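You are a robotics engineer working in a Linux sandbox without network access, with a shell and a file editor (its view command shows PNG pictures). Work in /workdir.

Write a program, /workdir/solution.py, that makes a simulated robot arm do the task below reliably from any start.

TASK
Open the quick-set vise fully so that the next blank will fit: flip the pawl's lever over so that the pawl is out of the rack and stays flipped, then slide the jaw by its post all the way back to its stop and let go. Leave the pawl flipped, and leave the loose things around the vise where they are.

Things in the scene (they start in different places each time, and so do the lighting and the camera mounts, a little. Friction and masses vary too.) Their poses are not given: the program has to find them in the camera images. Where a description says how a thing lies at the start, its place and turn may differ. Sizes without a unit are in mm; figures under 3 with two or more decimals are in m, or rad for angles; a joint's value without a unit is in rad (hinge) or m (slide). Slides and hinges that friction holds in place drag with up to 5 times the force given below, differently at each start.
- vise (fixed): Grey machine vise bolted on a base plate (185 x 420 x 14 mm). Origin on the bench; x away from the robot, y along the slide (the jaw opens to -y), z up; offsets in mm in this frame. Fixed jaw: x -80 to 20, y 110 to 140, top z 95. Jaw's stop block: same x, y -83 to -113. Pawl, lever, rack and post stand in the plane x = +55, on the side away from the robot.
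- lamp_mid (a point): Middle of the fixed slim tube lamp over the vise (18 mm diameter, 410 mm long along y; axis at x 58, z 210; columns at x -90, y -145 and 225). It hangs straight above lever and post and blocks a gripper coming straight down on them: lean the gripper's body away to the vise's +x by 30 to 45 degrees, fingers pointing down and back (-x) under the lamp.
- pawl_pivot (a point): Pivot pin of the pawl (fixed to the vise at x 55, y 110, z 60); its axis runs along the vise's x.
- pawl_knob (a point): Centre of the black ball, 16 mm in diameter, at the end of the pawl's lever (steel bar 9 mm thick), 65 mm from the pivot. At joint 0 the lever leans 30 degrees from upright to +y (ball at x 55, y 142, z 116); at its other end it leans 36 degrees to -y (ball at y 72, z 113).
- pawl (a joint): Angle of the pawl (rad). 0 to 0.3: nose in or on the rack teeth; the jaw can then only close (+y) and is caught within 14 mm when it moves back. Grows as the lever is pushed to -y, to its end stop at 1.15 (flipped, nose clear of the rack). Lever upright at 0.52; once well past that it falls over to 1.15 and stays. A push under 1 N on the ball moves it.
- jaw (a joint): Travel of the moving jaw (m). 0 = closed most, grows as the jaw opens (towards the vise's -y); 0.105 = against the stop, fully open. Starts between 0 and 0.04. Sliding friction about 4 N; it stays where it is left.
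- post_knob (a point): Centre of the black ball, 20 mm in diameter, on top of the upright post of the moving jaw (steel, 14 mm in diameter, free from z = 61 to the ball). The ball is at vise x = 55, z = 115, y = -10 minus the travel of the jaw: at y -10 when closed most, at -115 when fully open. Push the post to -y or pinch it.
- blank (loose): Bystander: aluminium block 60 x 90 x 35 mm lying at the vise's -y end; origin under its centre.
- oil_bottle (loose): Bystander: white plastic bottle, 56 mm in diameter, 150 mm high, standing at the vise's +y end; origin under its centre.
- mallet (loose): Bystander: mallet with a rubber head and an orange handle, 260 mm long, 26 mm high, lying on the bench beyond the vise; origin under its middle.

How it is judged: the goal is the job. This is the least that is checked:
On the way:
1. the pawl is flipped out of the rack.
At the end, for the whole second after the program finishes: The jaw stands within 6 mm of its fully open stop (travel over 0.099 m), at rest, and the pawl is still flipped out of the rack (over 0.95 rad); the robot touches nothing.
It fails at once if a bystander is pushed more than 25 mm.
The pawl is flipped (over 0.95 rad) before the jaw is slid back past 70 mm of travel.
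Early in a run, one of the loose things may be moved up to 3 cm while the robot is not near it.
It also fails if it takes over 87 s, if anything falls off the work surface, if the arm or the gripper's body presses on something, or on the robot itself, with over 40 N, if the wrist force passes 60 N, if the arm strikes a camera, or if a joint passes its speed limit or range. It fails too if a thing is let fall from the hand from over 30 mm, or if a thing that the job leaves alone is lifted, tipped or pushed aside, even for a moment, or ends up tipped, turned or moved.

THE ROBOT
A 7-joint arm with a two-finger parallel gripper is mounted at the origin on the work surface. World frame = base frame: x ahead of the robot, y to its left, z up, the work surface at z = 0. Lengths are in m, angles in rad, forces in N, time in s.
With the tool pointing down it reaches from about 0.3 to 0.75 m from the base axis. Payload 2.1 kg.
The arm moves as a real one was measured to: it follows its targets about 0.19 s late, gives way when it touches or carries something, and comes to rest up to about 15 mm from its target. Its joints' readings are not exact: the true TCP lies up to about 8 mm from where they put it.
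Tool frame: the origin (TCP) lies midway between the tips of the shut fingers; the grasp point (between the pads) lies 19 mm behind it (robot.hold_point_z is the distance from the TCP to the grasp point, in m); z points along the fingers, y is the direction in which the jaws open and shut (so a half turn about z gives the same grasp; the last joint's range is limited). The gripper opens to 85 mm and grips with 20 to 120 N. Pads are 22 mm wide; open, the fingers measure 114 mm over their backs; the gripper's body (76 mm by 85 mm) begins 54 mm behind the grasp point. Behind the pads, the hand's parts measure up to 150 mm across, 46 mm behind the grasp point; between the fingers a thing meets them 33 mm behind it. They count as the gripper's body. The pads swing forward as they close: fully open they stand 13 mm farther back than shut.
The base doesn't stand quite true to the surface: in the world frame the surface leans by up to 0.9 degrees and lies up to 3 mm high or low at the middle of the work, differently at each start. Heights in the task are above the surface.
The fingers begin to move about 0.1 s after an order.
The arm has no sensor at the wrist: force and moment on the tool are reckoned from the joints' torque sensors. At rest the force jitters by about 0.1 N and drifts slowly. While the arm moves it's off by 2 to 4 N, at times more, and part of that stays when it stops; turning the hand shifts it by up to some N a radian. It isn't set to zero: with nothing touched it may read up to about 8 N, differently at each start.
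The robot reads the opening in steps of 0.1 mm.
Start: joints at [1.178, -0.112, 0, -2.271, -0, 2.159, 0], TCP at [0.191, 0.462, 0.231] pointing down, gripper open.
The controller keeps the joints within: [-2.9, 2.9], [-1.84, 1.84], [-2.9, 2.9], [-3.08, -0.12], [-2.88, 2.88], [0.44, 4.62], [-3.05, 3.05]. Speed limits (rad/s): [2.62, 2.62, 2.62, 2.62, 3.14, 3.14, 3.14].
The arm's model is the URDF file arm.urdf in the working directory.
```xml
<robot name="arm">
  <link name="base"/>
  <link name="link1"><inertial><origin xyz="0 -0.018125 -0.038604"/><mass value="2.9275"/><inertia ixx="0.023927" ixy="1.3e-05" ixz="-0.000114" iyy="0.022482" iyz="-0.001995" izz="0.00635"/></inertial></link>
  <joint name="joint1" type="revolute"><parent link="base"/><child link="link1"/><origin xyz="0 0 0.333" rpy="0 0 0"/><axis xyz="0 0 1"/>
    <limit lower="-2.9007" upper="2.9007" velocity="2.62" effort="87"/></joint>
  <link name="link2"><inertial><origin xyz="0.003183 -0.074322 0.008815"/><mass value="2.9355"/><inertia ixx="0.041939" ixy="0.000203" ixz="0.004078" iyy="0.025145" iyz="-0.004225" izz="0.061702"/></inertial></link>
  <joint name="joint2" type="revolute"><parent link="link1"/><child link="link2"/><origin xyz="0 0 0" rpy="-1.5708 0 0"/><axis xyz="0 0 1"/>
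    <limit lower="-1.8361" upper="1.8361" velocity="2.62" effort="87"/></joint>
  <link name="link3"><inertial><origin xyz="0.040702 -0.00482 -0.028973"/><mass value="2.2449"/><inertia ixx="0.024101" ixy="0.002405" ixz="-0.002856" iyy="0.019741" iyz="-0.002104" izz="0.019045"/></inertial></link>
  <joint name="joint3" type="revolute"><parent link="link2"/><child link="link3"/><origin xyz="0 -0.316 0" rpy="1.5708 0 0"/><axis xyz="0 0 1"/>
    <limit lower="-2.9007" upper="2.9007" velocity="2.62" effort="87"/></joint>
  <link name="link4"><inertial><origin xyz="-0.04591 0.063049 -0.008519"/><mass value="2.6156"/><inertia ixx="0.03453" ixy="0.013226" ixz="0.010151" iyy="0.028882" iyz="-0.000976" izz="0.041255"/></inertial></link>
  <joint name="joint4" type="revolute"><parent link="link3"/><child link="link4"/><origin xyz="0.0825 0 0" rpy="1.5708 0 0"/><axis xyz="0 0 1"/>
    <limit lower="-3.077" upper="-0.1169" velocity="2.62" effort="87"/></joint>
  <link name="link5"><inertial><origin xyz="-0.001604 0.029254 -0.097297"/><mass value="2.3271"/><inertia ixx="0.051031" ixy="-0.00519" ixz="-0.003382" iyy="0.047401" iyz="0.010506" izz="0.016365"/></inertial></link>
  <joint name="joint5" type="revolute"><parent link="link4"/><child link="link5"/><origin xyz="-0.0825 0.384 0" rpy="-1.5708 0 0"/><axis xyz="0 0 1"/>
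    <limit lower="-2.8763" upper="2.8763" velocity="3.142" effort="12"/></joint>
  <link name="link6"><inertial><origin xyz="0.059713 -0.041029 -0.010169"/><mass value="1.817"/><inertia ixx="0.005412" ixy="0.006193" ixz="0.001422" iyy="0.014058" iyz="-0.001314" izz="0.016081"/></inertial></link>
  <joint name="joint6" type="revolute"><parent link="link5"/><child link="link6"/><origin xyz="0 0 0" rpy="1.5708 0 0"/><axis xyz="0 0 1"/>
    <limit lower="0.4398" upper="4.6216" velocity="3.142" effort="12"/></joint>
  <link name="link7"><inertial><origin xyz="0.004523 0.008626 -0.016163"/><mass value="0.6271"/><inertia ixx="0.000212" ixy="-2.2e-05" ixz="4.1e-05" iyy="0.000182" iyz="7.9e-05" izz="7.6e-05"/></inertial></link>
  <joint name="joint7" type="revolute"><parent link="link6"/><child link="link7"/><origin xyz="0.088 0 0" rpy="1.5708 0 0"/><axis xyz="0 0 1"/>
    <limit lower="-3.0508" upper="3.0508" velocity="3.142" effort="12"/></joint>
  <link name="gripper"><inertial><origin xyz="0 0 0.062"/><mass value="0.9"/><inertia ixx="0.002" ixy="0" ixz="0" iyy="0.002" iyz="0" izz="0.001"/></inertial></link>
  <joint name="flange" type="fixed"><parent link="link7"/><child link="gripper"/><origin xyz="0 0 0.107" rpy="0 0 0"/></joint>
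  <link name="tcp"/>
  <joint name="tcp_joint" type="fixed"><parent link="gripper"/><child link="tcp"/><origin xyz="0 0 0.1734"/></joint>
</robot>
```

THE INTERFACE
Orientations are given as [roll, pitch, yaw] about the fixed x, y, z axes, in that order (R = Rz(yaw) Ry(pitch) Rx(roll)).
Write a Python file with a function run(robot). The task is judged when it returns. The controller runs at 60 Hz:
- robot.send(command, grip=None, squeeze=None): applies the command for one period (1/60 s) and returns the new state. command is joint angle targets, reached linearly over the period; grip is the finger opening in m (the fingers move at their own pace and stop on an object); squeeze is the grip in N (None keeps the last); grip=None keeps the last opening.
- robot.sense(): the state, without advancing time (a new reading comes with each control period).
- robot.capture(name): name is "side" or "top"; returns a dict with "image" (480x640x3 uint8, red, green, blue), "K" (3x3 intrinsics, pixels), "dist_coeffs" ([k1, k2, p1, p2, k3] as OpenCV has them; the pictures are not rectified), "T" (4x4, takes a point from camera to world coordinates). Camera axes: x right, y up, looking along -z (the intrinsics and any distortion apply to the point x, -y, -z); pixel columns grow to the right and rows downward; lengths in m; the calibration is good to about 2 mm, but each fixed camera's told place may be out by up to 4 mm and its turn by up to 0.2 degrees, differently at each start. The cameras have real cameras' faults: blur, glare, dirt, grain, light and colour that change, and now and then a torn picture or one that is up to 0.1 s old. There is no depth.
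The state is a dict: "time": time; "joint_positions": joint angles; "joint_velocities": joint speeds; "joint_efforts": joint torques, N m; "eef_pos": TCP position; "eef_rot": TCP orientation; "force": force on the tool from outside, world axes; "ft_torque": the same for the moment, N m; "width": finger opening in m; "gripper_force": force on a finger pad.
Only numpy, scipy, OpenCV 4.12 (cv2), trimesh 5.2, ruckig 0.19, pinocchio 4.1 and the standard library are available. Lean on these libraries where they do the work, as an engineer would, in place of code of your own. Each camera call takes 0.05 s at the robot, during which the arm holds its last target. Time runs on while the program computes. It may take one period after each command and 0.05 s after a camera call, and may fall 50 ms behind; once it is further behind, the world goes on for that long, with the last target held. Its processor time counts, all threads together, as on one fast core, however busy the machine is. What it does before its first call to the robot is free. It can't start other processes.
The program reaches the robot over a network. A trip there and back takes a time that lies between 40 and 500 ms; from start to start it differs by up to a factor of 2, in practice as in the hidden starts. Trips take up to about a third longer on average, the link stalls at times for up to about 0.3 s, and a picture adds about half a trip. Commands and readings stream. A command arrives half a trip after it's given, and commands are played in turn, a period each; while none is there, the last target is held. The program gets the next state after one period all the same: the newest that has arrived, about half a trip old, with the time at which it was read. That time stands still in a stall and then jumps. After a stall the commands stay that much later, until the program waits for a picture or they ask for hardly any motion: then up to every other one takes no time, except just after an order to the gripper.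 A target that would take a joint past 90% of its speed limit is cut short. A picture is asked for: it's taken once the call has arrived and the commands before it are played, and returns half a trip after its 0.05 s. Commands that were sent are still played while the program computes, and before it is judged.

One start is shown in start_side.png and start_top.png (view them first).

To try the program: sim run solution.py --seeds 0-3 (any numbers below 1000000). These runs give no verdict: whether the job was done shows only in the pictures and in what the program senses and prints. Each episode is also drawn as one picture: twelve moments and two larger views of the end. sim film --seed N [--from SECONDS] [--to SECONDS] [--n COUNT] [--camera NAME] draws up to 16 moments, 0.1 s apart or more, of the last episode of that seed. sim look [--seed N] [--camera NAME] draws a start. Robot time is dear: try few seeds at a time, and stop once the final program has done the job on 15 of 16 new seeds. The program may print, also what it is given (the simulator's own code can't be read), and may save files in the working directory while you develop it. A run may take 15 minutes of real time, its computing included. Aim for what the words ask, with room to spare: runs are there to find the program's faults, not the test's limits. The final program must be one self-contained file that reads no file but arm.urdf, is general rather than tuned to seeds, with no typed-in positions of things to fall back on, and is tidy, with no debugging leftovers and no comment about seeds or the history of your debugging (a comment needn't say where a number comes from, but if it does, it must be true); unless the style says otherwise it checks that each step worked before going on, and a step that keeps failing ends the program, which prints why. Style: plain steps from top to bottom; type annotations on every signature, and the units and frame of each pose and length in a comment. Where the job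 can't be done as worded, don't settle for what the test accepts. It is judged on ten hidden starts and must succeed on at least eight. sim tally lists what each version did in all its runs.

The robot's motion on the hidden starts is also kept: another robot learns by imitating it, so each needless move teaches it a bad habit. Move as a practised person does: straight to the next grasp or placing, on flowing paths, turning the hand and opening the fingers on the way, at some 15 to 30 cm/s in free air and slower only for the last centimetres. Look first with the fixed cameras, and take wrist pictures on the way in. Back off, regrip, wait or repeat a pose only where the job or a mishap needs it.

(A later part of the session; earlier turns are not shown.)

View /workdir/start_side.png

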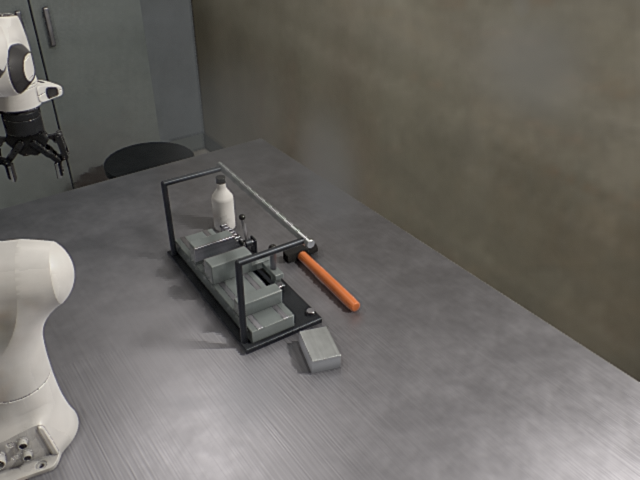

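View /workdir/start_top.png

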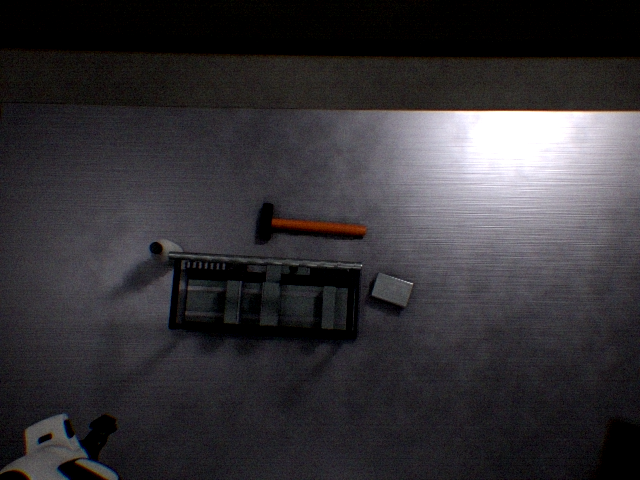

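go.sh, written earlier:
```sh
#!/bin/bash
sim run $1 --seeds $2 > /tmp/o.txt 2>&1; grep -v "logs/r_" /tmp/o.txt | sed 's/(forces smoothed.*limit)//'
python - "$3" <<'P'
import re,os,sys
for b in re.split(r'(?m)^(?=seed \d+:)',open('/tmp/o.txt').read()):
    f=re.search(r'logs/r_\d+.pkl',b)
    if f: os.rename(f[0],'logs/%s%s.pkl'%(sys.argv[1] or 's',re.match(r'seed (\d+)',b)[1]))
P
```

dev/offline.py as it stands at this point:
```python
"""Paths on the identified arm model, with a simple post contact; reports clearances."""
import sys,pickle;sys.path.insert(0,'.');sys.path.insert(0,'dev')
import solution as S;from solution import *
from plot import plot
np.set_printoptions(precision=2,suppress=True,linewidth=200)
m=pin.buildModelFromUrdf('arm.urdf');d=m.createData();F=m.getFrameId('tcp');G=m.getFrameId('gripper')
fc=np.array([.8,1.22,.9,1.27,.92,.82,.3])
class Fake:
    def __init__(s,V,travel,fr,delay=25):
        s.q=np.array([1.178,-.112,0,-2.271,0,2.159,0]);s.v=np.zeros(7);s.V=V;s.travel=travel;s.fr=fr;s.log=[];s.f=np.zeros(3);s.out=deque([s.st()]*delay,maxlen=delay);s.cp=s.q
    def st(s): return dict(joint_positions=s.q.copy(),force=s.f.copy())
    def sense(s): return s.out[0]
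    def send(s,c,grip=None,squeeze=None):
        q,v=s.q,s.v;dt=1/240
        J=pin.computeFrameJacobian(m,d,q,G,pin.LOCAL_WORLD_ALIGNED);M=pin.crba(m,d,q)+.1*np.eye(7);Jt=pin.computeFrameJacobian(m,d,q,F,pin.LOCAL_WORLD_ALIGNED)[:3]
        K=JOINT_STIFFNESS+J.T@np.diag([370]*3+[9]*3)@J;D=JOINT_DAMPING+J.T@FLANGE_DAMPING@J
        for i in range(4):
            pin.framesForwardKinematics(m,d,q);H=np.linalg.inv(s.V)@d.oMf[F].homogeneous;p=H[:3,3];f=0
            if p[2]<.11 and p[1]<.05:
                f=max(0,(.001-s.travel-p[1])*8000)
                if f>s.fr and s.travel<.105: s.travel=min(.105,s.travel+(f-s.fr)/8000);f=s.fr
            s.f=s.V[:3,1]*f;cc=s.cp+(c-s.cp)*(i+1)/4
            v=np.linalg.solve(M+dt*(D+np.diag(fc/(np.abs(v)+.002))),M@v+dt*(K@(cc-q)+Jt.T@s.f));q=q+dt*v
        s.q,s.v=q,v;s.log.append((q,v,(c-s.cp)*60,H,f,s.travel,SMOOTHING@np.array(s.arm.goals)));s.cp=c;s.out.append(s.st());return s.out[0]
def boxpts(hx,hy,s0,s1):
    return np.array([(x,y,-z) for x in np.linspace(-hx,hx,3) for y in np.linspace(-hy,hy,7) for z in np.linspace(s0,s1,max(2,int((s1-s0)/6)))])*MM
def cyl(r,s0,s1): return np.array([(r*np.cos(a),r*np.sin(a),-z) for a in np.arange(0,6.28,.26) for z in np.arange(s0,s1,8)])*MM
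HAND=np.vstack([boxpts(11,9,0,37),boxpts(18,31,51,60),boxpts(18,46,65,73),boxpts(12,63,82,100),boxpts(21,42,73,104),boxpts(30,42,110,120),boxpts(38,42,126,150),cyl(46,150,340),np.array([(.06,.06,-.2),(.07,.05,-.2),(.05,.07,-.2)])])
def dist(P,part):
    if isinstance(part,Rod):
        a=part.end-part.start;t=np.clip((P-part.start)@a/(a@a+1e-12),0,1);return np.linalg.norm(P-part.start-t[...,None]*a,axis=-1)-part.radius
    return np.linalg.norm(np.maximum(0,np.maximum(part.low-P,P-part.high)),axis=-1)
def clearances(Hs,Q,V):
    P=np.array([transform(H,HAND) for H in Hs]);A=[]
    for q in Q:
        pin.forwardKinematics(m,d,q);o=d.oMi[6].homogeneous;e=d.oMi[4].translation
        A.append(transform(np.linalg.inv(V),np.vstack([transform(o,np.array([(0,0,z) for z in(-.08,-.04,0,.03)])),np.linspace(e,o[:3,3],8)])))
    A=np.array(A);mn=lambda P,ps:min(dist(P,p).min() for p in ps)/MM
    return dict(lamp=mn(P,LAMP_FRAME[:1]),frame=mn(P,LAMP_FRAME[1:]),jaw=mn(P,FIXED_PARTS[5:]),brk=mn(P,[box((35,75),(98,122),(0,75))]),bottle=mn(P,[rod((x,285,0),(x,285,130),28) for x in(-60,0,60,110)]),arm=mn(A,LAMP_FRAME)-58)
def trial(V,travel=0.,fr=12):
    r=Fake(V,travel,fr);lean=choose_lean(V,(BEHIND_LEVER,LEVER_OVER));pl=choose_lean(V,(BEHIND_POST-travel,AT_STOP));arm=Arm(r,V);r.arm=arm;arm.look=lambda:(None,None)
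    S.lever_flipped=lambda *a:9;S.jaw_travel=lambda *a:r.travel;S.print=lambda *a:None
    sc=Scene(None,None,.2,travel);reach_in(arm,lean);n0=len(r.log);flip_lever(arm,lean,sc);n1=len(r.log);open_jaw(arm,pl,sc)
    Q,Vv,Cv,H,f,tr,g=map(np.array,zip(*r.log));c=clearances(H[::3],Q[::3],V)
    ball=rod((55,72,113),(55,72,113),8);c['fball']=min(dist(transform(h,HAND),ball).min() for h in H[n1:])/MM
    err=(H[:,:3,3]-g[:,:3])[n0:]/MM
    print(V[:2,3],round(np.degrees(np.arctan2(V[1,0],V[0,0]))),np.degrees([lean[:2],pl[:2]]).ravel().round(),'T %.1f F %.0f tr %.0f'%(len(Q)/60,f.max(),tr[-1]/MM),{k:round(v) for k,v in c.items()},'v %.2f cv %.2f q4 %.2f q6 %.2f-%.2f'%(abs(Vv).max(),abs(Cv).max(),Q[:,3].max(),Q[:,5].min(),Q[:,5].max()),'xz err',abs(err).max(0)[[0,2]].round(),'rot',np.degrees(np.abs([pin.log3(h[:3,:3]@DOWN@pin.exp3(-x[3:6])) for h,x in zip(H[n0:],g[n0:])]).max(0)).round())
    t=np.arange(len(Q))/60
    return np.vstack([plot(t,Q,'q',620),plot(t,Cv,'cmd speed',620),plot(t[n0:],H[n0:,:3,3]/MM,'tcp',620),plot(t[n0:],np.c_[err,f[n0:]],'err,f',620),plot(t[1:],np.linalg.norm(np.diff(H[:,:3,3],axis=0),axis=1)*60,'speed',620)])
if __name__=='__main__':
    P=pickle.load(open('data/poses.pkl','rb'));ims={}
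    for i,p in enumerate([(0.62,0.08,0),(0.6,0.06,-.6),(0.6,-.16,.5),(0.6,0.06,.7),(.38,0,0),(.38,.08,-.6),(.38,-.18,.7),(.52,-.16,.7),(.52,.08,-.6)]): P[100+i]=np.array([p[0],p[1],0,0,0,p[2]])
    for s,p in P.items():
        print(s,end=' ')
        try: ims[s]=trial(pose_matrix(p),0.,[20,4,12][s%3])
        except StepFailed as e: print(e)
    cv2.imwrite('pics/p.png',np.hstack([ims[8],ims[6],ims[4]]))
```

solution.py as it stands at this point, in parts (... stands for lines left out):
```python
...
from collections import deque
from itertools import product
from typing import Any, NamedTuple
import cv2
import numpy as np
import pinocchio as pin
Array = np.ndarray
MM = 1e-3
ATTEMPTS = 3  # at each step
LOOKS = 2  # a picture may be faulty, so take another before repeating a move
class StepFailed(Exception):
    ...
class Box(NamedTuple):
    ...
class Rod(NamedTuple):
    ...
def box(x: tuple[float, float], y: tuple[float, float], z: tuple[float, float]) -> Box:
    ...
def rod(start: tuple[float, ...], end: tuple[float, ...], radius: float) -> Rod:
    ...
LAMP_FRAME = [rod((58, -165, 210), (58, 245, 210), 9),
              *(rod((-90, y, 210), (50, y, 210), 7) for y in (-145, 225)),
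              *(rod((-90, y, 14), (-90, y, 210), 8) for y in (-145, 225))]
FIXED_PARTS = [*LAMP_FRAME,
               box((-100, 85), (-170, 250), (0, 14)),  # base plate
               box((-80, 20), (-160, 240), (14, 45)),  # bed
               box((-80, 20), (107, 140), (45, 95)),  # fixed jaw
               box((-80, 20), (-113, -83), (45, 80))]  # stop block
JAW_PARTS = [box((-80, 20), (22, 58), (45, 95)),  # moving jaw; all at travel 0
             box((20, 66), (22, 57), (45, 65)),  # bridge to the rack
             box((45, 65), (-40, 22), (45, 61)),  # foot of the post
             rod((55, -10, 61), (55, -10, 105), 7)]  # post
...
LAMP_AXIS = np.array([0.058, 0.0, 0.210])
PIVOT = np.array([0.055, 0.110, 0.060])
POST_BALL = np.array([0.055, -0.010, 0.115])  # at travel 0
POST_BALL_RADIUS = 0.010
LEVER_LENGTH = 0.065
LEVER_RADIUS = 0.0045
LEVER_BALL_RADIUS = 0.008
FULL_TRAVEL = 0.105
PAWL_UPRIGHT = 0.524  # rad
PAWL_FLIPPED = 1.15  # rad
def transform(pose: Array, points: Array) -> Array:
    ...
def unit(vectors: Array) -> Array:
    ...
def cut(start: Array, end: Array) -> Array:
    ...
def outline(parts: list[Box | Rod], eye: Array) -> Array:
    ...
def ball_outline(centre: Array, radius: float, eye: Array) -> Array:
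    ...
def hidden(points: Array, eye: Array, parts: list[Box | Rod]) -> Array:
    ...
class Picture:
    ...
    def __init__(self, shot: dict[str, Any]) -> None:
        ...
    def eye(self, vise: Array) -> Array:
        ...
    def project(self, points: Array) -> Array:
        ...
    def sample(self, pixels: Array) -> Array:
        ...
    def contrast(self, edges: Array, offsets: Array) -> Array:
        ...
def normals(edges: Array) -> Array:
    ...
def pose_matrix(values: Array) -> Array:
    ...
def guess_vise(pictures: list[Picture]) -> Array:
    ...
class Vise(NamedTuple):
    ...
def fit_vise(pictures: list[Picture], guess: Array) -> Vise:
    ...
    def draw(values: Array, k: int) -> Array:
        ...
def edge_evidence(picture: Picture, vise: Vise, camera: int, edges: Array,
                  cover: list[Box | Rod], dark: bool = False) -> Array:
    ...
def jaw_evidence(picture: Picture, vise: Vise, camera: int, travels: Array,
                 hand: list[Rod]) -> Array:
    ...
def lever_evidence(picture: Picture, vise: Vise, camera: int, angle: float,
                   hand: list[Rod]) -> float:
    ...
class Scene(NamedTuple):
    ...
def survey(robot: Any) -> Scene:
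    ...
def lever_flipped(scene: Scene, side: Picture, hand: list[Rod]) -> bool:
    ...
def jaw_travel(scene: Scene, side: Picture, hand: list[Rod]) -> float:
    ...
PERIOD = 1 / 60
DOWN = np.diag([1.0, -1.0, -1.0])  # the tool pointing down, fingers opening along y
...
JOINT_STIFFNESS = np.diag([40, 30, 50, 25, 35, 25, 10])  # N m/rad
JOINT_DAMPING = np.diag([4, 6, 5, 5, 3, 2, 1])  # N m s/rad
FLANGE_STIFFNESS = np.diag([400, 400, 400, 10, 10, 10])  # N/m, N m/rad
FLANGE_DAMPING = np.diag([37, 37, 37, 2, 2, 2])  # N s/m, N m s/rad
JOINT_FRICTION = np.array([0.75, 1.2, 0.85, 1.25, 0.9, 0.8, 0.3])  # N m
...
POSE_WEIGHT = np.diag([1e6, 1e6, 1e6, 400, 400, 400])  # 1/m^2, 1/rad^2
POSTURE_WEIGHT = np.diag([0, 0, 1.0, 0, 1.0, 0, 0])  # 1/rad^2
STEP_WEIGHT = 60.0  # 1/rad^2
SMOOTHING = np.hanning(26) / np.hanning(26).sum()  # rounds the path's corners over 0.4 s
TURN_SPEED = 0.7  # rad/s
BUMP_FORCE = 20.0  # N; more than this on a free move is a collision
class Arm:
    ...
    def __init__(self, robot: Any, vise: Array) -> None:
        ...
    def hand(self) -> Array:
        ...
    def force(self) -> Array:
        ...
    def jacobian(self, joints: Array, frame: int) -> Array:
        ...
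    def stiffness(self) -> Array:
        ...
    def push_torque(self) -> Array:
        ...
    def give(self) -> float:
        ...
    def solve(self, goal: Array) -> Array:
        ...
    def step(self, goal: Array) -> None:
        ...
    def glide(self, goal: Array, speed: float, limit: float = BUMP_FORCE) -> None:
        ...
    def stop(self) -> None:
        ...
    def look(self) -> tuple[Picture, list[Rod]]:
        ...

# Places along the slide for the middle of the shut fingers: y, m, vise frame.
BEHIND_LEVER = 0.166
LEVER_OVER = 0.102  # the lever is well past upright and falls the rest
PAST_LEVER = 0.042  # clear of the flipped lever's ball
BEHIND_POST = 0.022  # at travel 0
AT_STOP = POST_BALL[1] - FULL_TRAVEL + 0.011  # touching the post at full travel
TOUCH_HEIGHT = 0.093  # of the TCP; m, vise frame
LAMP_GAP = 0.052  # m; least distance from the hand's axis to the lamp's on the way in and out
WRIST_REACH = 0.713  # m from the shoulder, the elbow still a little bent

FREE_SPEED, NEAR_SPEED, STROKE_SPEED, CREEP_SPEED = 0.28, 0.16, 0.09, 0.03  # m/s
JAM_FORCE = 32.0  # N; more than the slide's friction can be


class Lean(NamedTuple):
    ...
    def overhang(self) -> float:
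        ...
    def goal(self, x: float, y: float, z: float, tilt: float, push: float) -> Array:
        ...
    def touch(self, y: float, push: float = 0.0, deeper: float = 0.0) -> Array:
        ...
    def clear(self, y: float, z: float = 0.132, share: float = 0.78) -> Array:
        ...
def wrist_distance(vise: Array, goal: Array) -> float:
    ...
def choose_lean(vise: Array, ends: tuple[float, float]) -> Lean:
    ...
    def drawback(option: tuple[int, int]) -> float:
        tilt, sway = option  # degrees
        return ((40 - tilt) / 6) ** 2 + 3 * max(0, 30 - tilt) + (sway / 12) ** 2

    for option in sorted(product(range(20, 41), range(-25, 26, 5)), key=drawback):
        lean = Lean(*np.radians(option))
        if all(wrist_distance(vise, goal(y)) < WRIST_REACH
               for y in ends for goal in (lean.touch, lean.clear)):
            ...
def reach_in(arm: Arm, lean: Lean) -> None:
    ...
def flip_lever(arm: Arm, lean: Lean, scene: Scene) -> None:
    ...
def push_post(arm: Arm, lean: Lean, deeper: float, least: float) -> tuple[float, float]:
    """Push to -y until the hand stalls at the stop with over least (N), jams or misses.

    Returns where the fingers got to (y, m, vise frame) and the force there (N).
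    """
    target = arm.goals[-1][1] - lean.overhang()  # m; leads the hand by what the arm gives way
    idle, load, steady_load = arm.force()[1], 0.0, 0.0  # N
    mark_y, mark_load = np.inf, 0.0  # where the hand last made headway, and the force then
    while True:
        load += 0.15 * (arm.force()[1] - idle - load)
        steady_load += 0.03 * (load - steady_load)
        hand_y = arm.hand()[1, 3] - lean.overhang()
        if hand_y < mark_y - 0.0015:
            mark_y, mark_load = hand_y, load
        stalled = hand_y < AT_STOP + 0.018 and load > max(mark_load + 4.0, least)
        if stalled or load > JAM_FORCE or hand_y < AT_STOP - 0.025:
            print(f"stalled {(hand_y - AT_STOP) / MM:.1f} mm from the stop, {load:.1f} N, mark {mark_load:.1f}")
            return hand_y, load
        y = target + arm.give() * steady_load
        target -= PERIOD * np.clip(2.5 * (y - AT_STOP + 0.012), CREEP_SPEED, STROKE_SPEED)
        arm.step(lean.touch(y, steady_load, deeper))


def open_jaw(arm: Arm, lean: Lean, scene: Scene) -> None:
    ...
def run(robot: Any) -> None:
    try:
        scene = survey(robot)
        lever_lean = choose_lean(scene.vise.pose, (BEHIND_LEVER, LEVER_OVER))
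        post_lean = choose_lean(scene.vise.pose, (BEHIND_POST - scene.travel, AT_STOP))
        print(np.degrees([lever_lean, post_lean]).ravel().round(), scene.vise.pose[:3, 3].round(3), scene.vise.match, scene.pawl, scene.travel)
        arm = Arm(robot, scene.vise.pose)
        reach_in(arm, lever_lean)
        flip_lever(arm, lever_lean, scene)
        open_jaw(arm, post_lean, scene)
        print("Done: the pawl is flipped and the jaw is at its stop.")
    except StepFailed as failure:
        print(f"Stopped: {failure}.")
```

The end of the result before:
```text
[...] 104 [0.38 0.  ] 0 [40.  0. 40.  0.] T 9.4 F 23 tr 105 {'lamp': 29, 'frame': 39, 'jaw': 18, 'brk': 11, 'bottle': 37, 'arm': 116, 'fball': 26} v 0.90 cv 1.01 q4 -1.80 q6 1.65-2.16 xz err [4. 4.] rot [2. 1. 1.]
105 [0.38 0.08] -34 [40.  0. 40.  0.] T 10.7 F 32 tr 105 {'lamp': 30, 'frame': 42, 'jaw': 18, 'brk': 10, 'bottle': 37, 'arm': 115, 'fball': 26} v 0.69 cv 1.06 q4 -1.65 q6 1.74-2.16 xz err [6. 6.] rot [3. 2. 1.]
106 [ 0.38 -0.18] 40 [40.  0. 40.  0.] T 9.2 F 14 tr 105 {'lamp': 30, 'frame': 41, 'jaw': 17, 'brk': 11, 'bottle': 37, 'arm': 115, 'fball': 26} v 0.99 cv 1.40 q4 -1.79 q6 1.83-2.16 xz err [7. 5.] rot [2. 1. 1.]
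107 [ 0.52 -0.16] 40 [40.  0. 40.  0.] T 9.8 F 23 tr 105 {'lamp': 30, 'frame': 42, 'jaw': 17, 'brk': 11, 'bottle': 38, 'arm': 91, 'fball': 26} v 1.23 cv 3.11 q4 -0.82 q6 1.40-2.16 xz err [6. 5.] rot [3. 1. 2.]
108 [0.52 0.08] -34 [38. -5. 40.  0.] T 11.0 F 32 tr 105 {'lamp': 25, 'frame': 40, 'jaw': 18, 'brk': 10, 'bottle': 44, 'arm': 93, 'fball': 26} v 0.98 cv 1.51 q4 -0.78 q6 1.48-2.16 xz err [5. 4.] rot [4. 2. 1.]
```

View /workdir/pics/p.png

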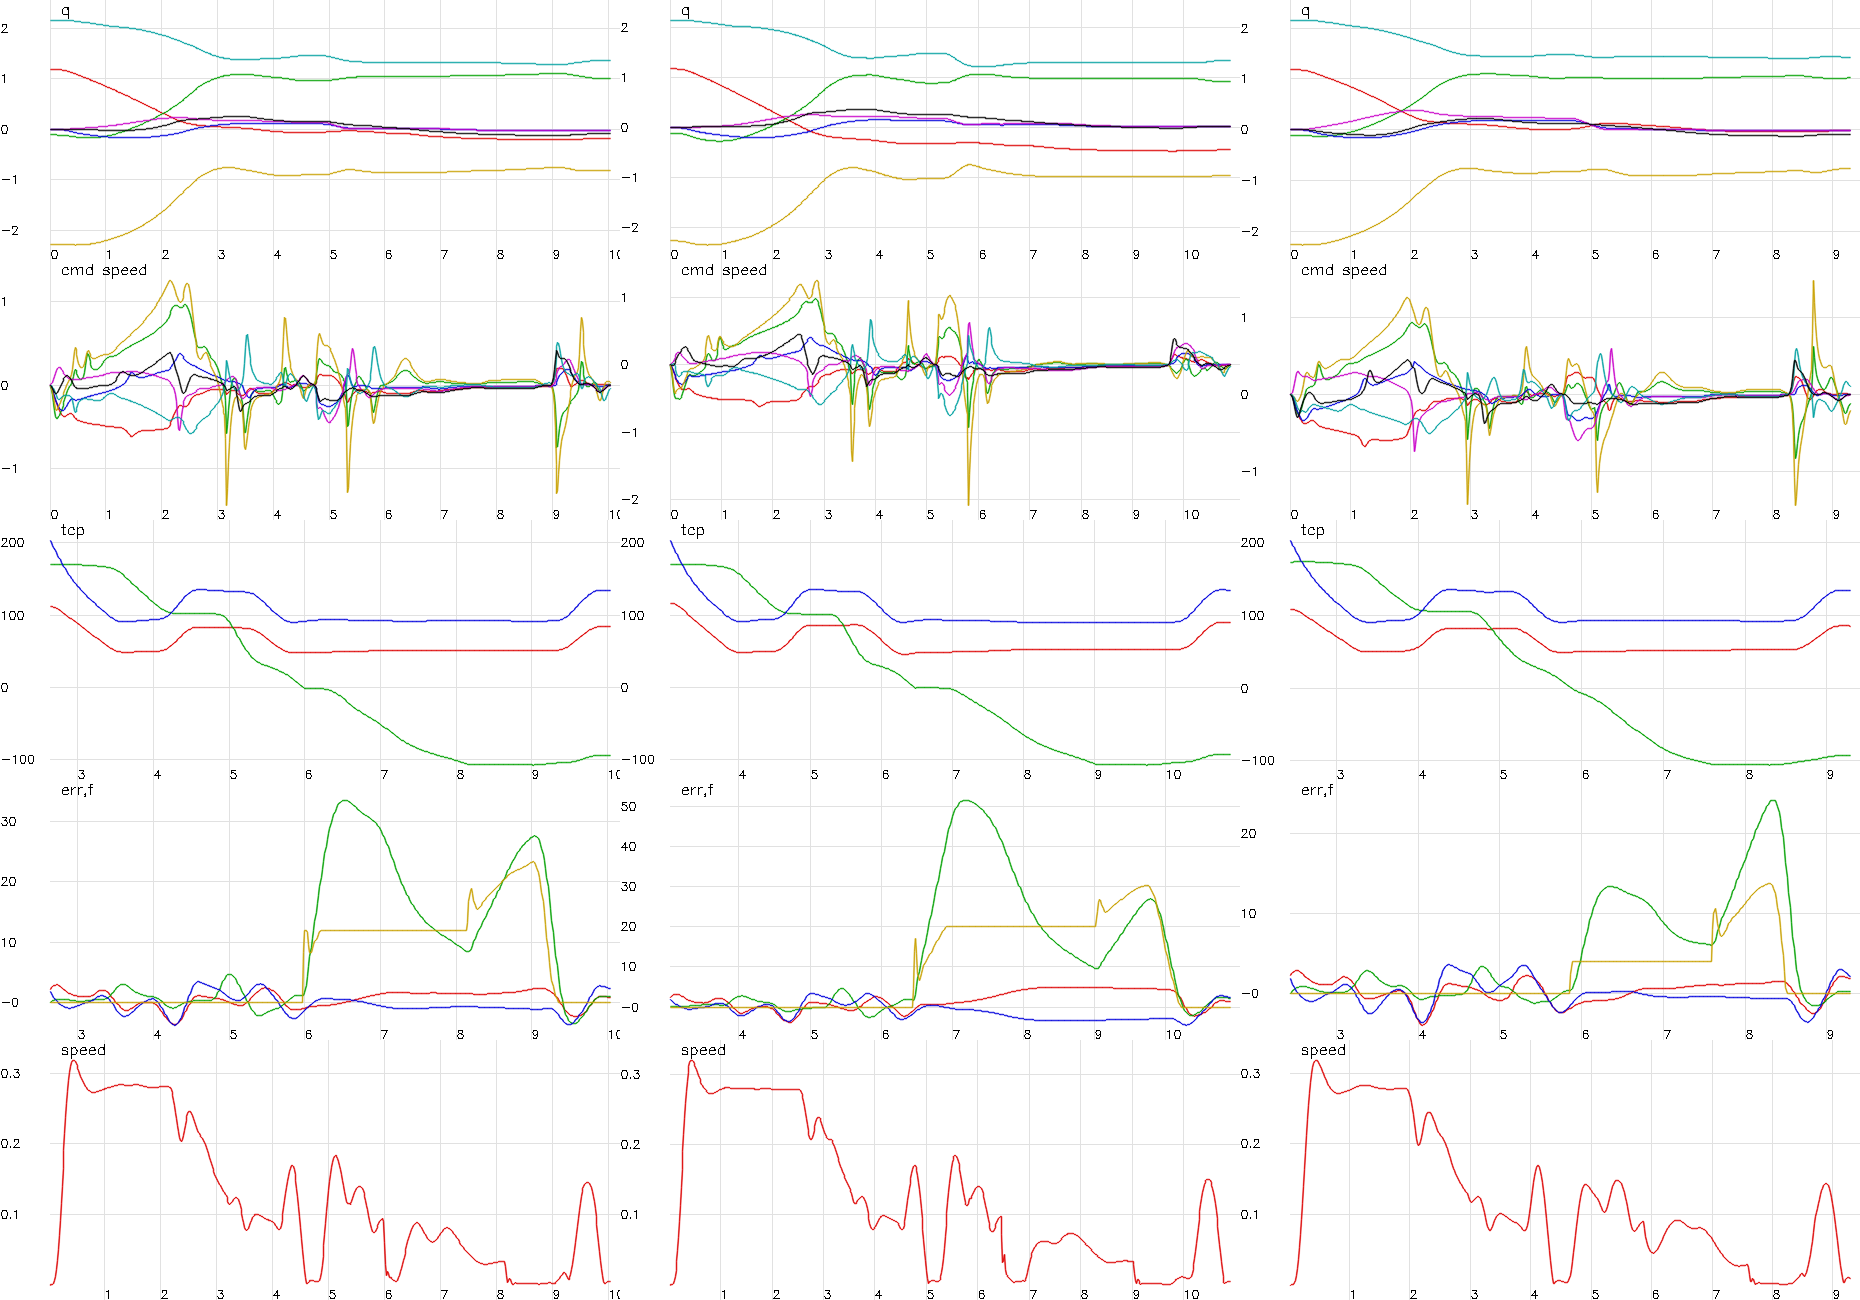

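```bash
cd /workdir; python - <<'E'
s=open('solution.py').read()
s=s.replace('''        y = target + arm.give() * steady_load
        target -= PERIOD * np.clip(2.5 * (y - AT_STOP + 0.012), CREEP_SPEED, STROKE_SPEED)
        arm.step(lean.touch(y, steady_load, deeper))''','''        give = arm.give()
        y = max(target + give * steady_load, PAST_STOP)
        arm.step(lean.touch(y, (y - target) / give, deeper))
        target -= PERIOD * np.clip(2.5 * (y - PAST_STOP), CREEP_SPEED, STROKE_SPEED)''')
s=s.replace("TOUCH_HEIGHT = 0.093","PAST_STOP = AT_STOP - 0.01\nTOUCH_HEIGHT = 0.093")
s=s.replace("(BEHIND_POST - scene.travel, AT_STOP))","(PAST_LEVER, PAST_STOP))")
s=s.replace('''        if all(wrist_distance(vise, goal(y)) < WRIST_REACH
''','''        reach = np.interp(option[0], (30, 36), WRIST_REACH)
        if all(wrist_distance(vise, goal(y)) < reach
''')
s=s.replace("WRIST_REACH = 0.713  # m from the shoulder, the elbow still a little bent","WRIST_REACH = (0.714, 0.704)  # m from the shoulder: the most, and the most with tilt to spare")
open('solution.py','w').write(s)
t=open('dev/offline.py').read().replace("(BEHIND_POST-travel,AT_STOP)","(PAST_LEVER,PAST_STOP)");open('dev/offline.py','w').write(t)
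E
OMP_NUM_THREADS=1 python dev/offline.py | cut -c1-200; dev/go.sh dev/logged.py 4,6,11; python dev/show.py s4 s6 s11
```

View /workdir/pics/p.png

```text
0 [ 0.4  -0.16] -20 [40.  0. 40.  0.] T 11.2 F 31 tr 105 {'lamp': 30, 'frame': 40, 'jaw': 18, 'brk': 11, 'bottle': 37, 'arm': 116, 'fball': 26} v 0.88 cv 0.92 q4 -1.56 q6 1.55-2.16 xz err [4. 4.] rot 
1 [ 0.56 -0.01] 8 [36.  0. 34.  5.] T 9.6 F 14 tr 105 {'lamp': 17, 'frame': 32, 'jaw': 19, 'brk': 11, 'bottle': 38, 'arm': 101, 'fball': 22} v 1.09 cv 1.26 q4 -0.87 q6 1.31-2.16 xz err [4. 4.] rot [1.
2 [ 0.45 -0.08] 4 [40.  0. 40.  0.] T 10.2 F 22 tr 105 {'lamp': 30, 'frame': 40, 'jaw': 18, 'brk': 10, 'bottle': 37, 'arm': 114, 'fball': 26} v 0.91 cv 0.98 q4 -1.41 q6 1.50-2.16 xz err [4. 4.] rot [3
3 [ 0.45 -0.01] -12 [40.  0. 40.  0.] T 11.3 F 34 tr 105 {'lamp': 29, 'frame': 42, 'jaw': 18, 'brk': 11, 'bottle': 37, 'arm': 113, 'fball': 27} v 0.88 cv 0.93 q4 -1.36 q6 1.50-2.16 xz err [4. 4.] rot 
4 [0.6  0.06] 4 [ 30. -20.  27.   0.] T 9.7 F 14 tr 105 {'lamp': 5, 'frame': 19, 'jaw': 19, 'brk': 10, 'bottle': 69, 'arm': 76, 'fball': 19} v 1.11 cv 1.43 q4 -0.76 q6 1.42-2.16 xz err [4. 4.] rot [1.
5 [ 0.55 -0.05] 5 [39.  0. 35.  5.] T 10.3 F 22 tr 105 {'lamp': 18, 'frame': 34, 'jaw': 18, 'brk': 11, 'bottle': 37, 'arm': 101, 'fball': 24} v 1.16 cv 1.33 q4 -0.90 q6 1.27-2.16 xz err [4. 4.] rot [3
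6 [ 0.53 -0.13] -27 [ 34. -10.  38.  -5.] T 11.5 F 30 tr 105 {'lamp': 16, 'frame': 38, 'jaw': 18, 'brk': 10, 'bottle': 53, 'arm': 95, 'fball': 22} v 1.05 cv 1.54 q4 -0.86 q6 1.32-2.16 xz err [5. 4.] r
7 [ 0.44 -0.05] -13 [40.  0. 40.  0.] T 9.8 F 15 tr 105 {'lamp': 29, 'frame': 39, 'jaw': 18, 'brk': 11, 'bottle': 37, 'arm': 114, 'fball': 26} v 0.89 cv 0.93 q4 -1.43 q6 1.52-2.16 xz err [4. 4.] rot [
8 [ 0.58 -0.03] -6 [ 31. -10.  32.   0.] T 10.4 F 22 tr 105 {'lamp': 10, 'frame': 27, 'jaw': 19, 'brk': 11, 'bottle': 54, 'arm': 96, 'fball': 20} v 1.09 cv 1.27 q4 -0.83 q6 1.36-2.16 xz err [3. 4.] ro
9 [ 0.5  -0.01] 39 [40.  0. 40.  0.] T 10.9 F 34 tr 105 {'lamp': 30, 'frame': 40, 'jaw': 18, 'brk': 11, 'bottle': 37, 'arm': 107, 'fball': 26} v 0.89 cv 0.98 q4 -1.13 q6 1.47-2.16 xz err [5. 4.] rot [
10 [0.48 0.  ] -12 [40.  0. 40.  0.] T 9.7 F 13 tr 105 {'lamp': 30, 'frame': 41, 'jaw': 18, 'brk': 10, 'bottle': 37, 'arm': 106, 'fball': 27} v 0.96 cv 1.18 q4 -1.09 q6 1.39-2.16 xz err [4. 4.] rot [1
11 [ 0.58 -0.1 ] -19 [ 31. -15.  32.  -5.] T 10.8 F 22 tr 105 {'lamp': 8, 'frame': 26, 'jaw': 19, 'brk': 11, 'bottle': 62, 'arm': 85, 'fball': 20} v 1.12 cv 1.46 q4 -0.77 q6 1.37-2.16 xz err [4. 4.] r
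100 [0.62 0.08] 0 [ 23. -25.  21. -10.] T 9.9 F 13 tr 105 {'lamp': -7, 'frame': 3, 'jaw': 20, 'brk': 10, 'bottle': 74, 'arm': 62, 'fball': 21} v 1.18 cv 2.04 q4 -0.72 q6 1.49-2.16 xz err [4. 4.] rot [
101 [0.6  0.06] -34 [ 30. -20.  37. -10.] T 11.1 F 22 tr 105 {'lamp': 5, 'frame': 31, 'jaw': 19, 'brk': 10, 'bottle': 69, 'arm': 63, 'fball': 20} v 1.03 cv 2.20 q4 -0.76 q6 1.51-2.16 xz err [3. 4.] ro
102 [ 0.6  -0.16] 29 [40.  0. 34. 20.] T 11.2 F 31 tr 105 {'lamp': 10, 'frame': 43, 'jaw': 18, 'brk': 11, 'bottle': 38, 'arm': 55, 'fball': 11} v 0.94 cv 1.29 q4 -0.92 q6 1.41-2.16 xz err [ 5. 11.] ro
103 [0.6  0.06] 40 [40.  0. 32. 15.] T 9.2 F 14 tr 105 {'lamp': 9, 'frame': 38, 'jaw': 18, 'brk': 11, 'bottle': 37, 'arm': 70, 'fball': 15} v 1.16 cv 1.64 q4 -0.84 q6 1.32-2.16 xz err [4. 3.] rot [1. 
104 [0.38 0.  ] 0 [40.  0. 40.  0.] T 10.1 F 23 tr 105 {'lamp': 29, 'frame': 39, 'jaw': 18, 'brk': 11, 'bottle': 37, 'arm': 116, 'fball': 26} v 0.90 cv 1.01 q4 -1.80 q6 1.65-2.16 xz err [4. 4.] rot [2
105 [0.38 0.08] -34 [40.  0. 40.  0.] T 11.3 F 31 tr 105 {'lamp': 30, 'frame': 42, 'jaw': 18, 'brk': 10, 'bottle': 37, 'arm': 115, 'fball': 26} v 0.69 cv 1.06 q4 -1.65 q6 1.74-2.16 xz err [6. 5.] rot 
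106 [ 0.38 -0.18] 40 [40.  0. 40.  0.] T 9.3 F 13 tr 105 {'lamp': 30, 'frame': 41, 'jaw': 17, 'brk': 11, 'bottle': 37, 'arm': 115, 'fball': 26} v 0.99 cv 1.14 q4 -1.83 q6 1.86-2.16 xz err [7. 4.] rot 
107 [ 0.52 -0.16] 40 [40.  0. 40.  0.] T 10.3 F 22 tr 105 {'lamp': 30, 'frame': 41, 'jaw': 17, 'brk': 11, 'bottle': 38, 'arm': 101, 'fball': 26} v 0.81 cv 0.84 q4 -0.98 q6 1.50-2.16 xz err [6. 4.] rot
108 [0.52 0.08] -34 [36. -5. 40.  0.] T 11.5 F 30 tr 105 {'lamp': 22, 'frame': 41, 'jaw': 18, 'brk': 11, 'bottle': 45, 'arm': 97, 'fball': 25} v 0.89 cv 1.28 q4 -0.88 q6 1.54-2.16 xz err [5. 4.] rot [
seed 4: ran (6.67 s, 0.47 s of it while the program computed)
  peaks : {'wrist_N': 12.35, 'joint_speed': 0.42}
  printed:
    [ 30. -20.  27.   0.] [ 0.597  0.059 -0.001] 0.47988326398520575 0.17500000000000002 0.038
    Stopped: the hand ran into something with over 20 N.
seed 6: ran (14.62 s, 0.47 s of it while the program computed)
  peaks : {'wrist_N': 24.05, 'joint_speed': 0.4}
  printed:
    [ 34. -10.  38.  -5.] [ 0.536 -0.131  0.003] 0.5445770106953937 0.2 0.001
    lever 12.9 7.5
    stalled 1.0 mm from the stop, 16.4 N, mark 12.3
    lever 12.5 7.1
    jaw 106
    Done: the pawl is flipped and the jaw is at its stop.
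seed 11: ran (14.45 s, 0.53 s of it while the program computed)
  peaks : {'wrist_N': 22.29, 'joint_speed': 0.41}
  printed:
    [ 31. -15.  32.  -5.] [ 0.575 -0.103  0.   ] 0.5043942638052084 0.2 0.026000000000000002
    lever 12.8 6.7
    stalled 4.2 mm from the stop, 16.1 N, mark 12.0
    lever 13.4 7.4
    jaw 105
    Done: the pawl is flipped and the jaw is at its stop.
seed 4 drawn, picture: /workdir/pics/film_21_4.png
seed 6 drawn, picture: /workdir/pics/film_21_6.png
seed 11 drawn, picture: /workdir/pics/film_21_11.png
3 run
```

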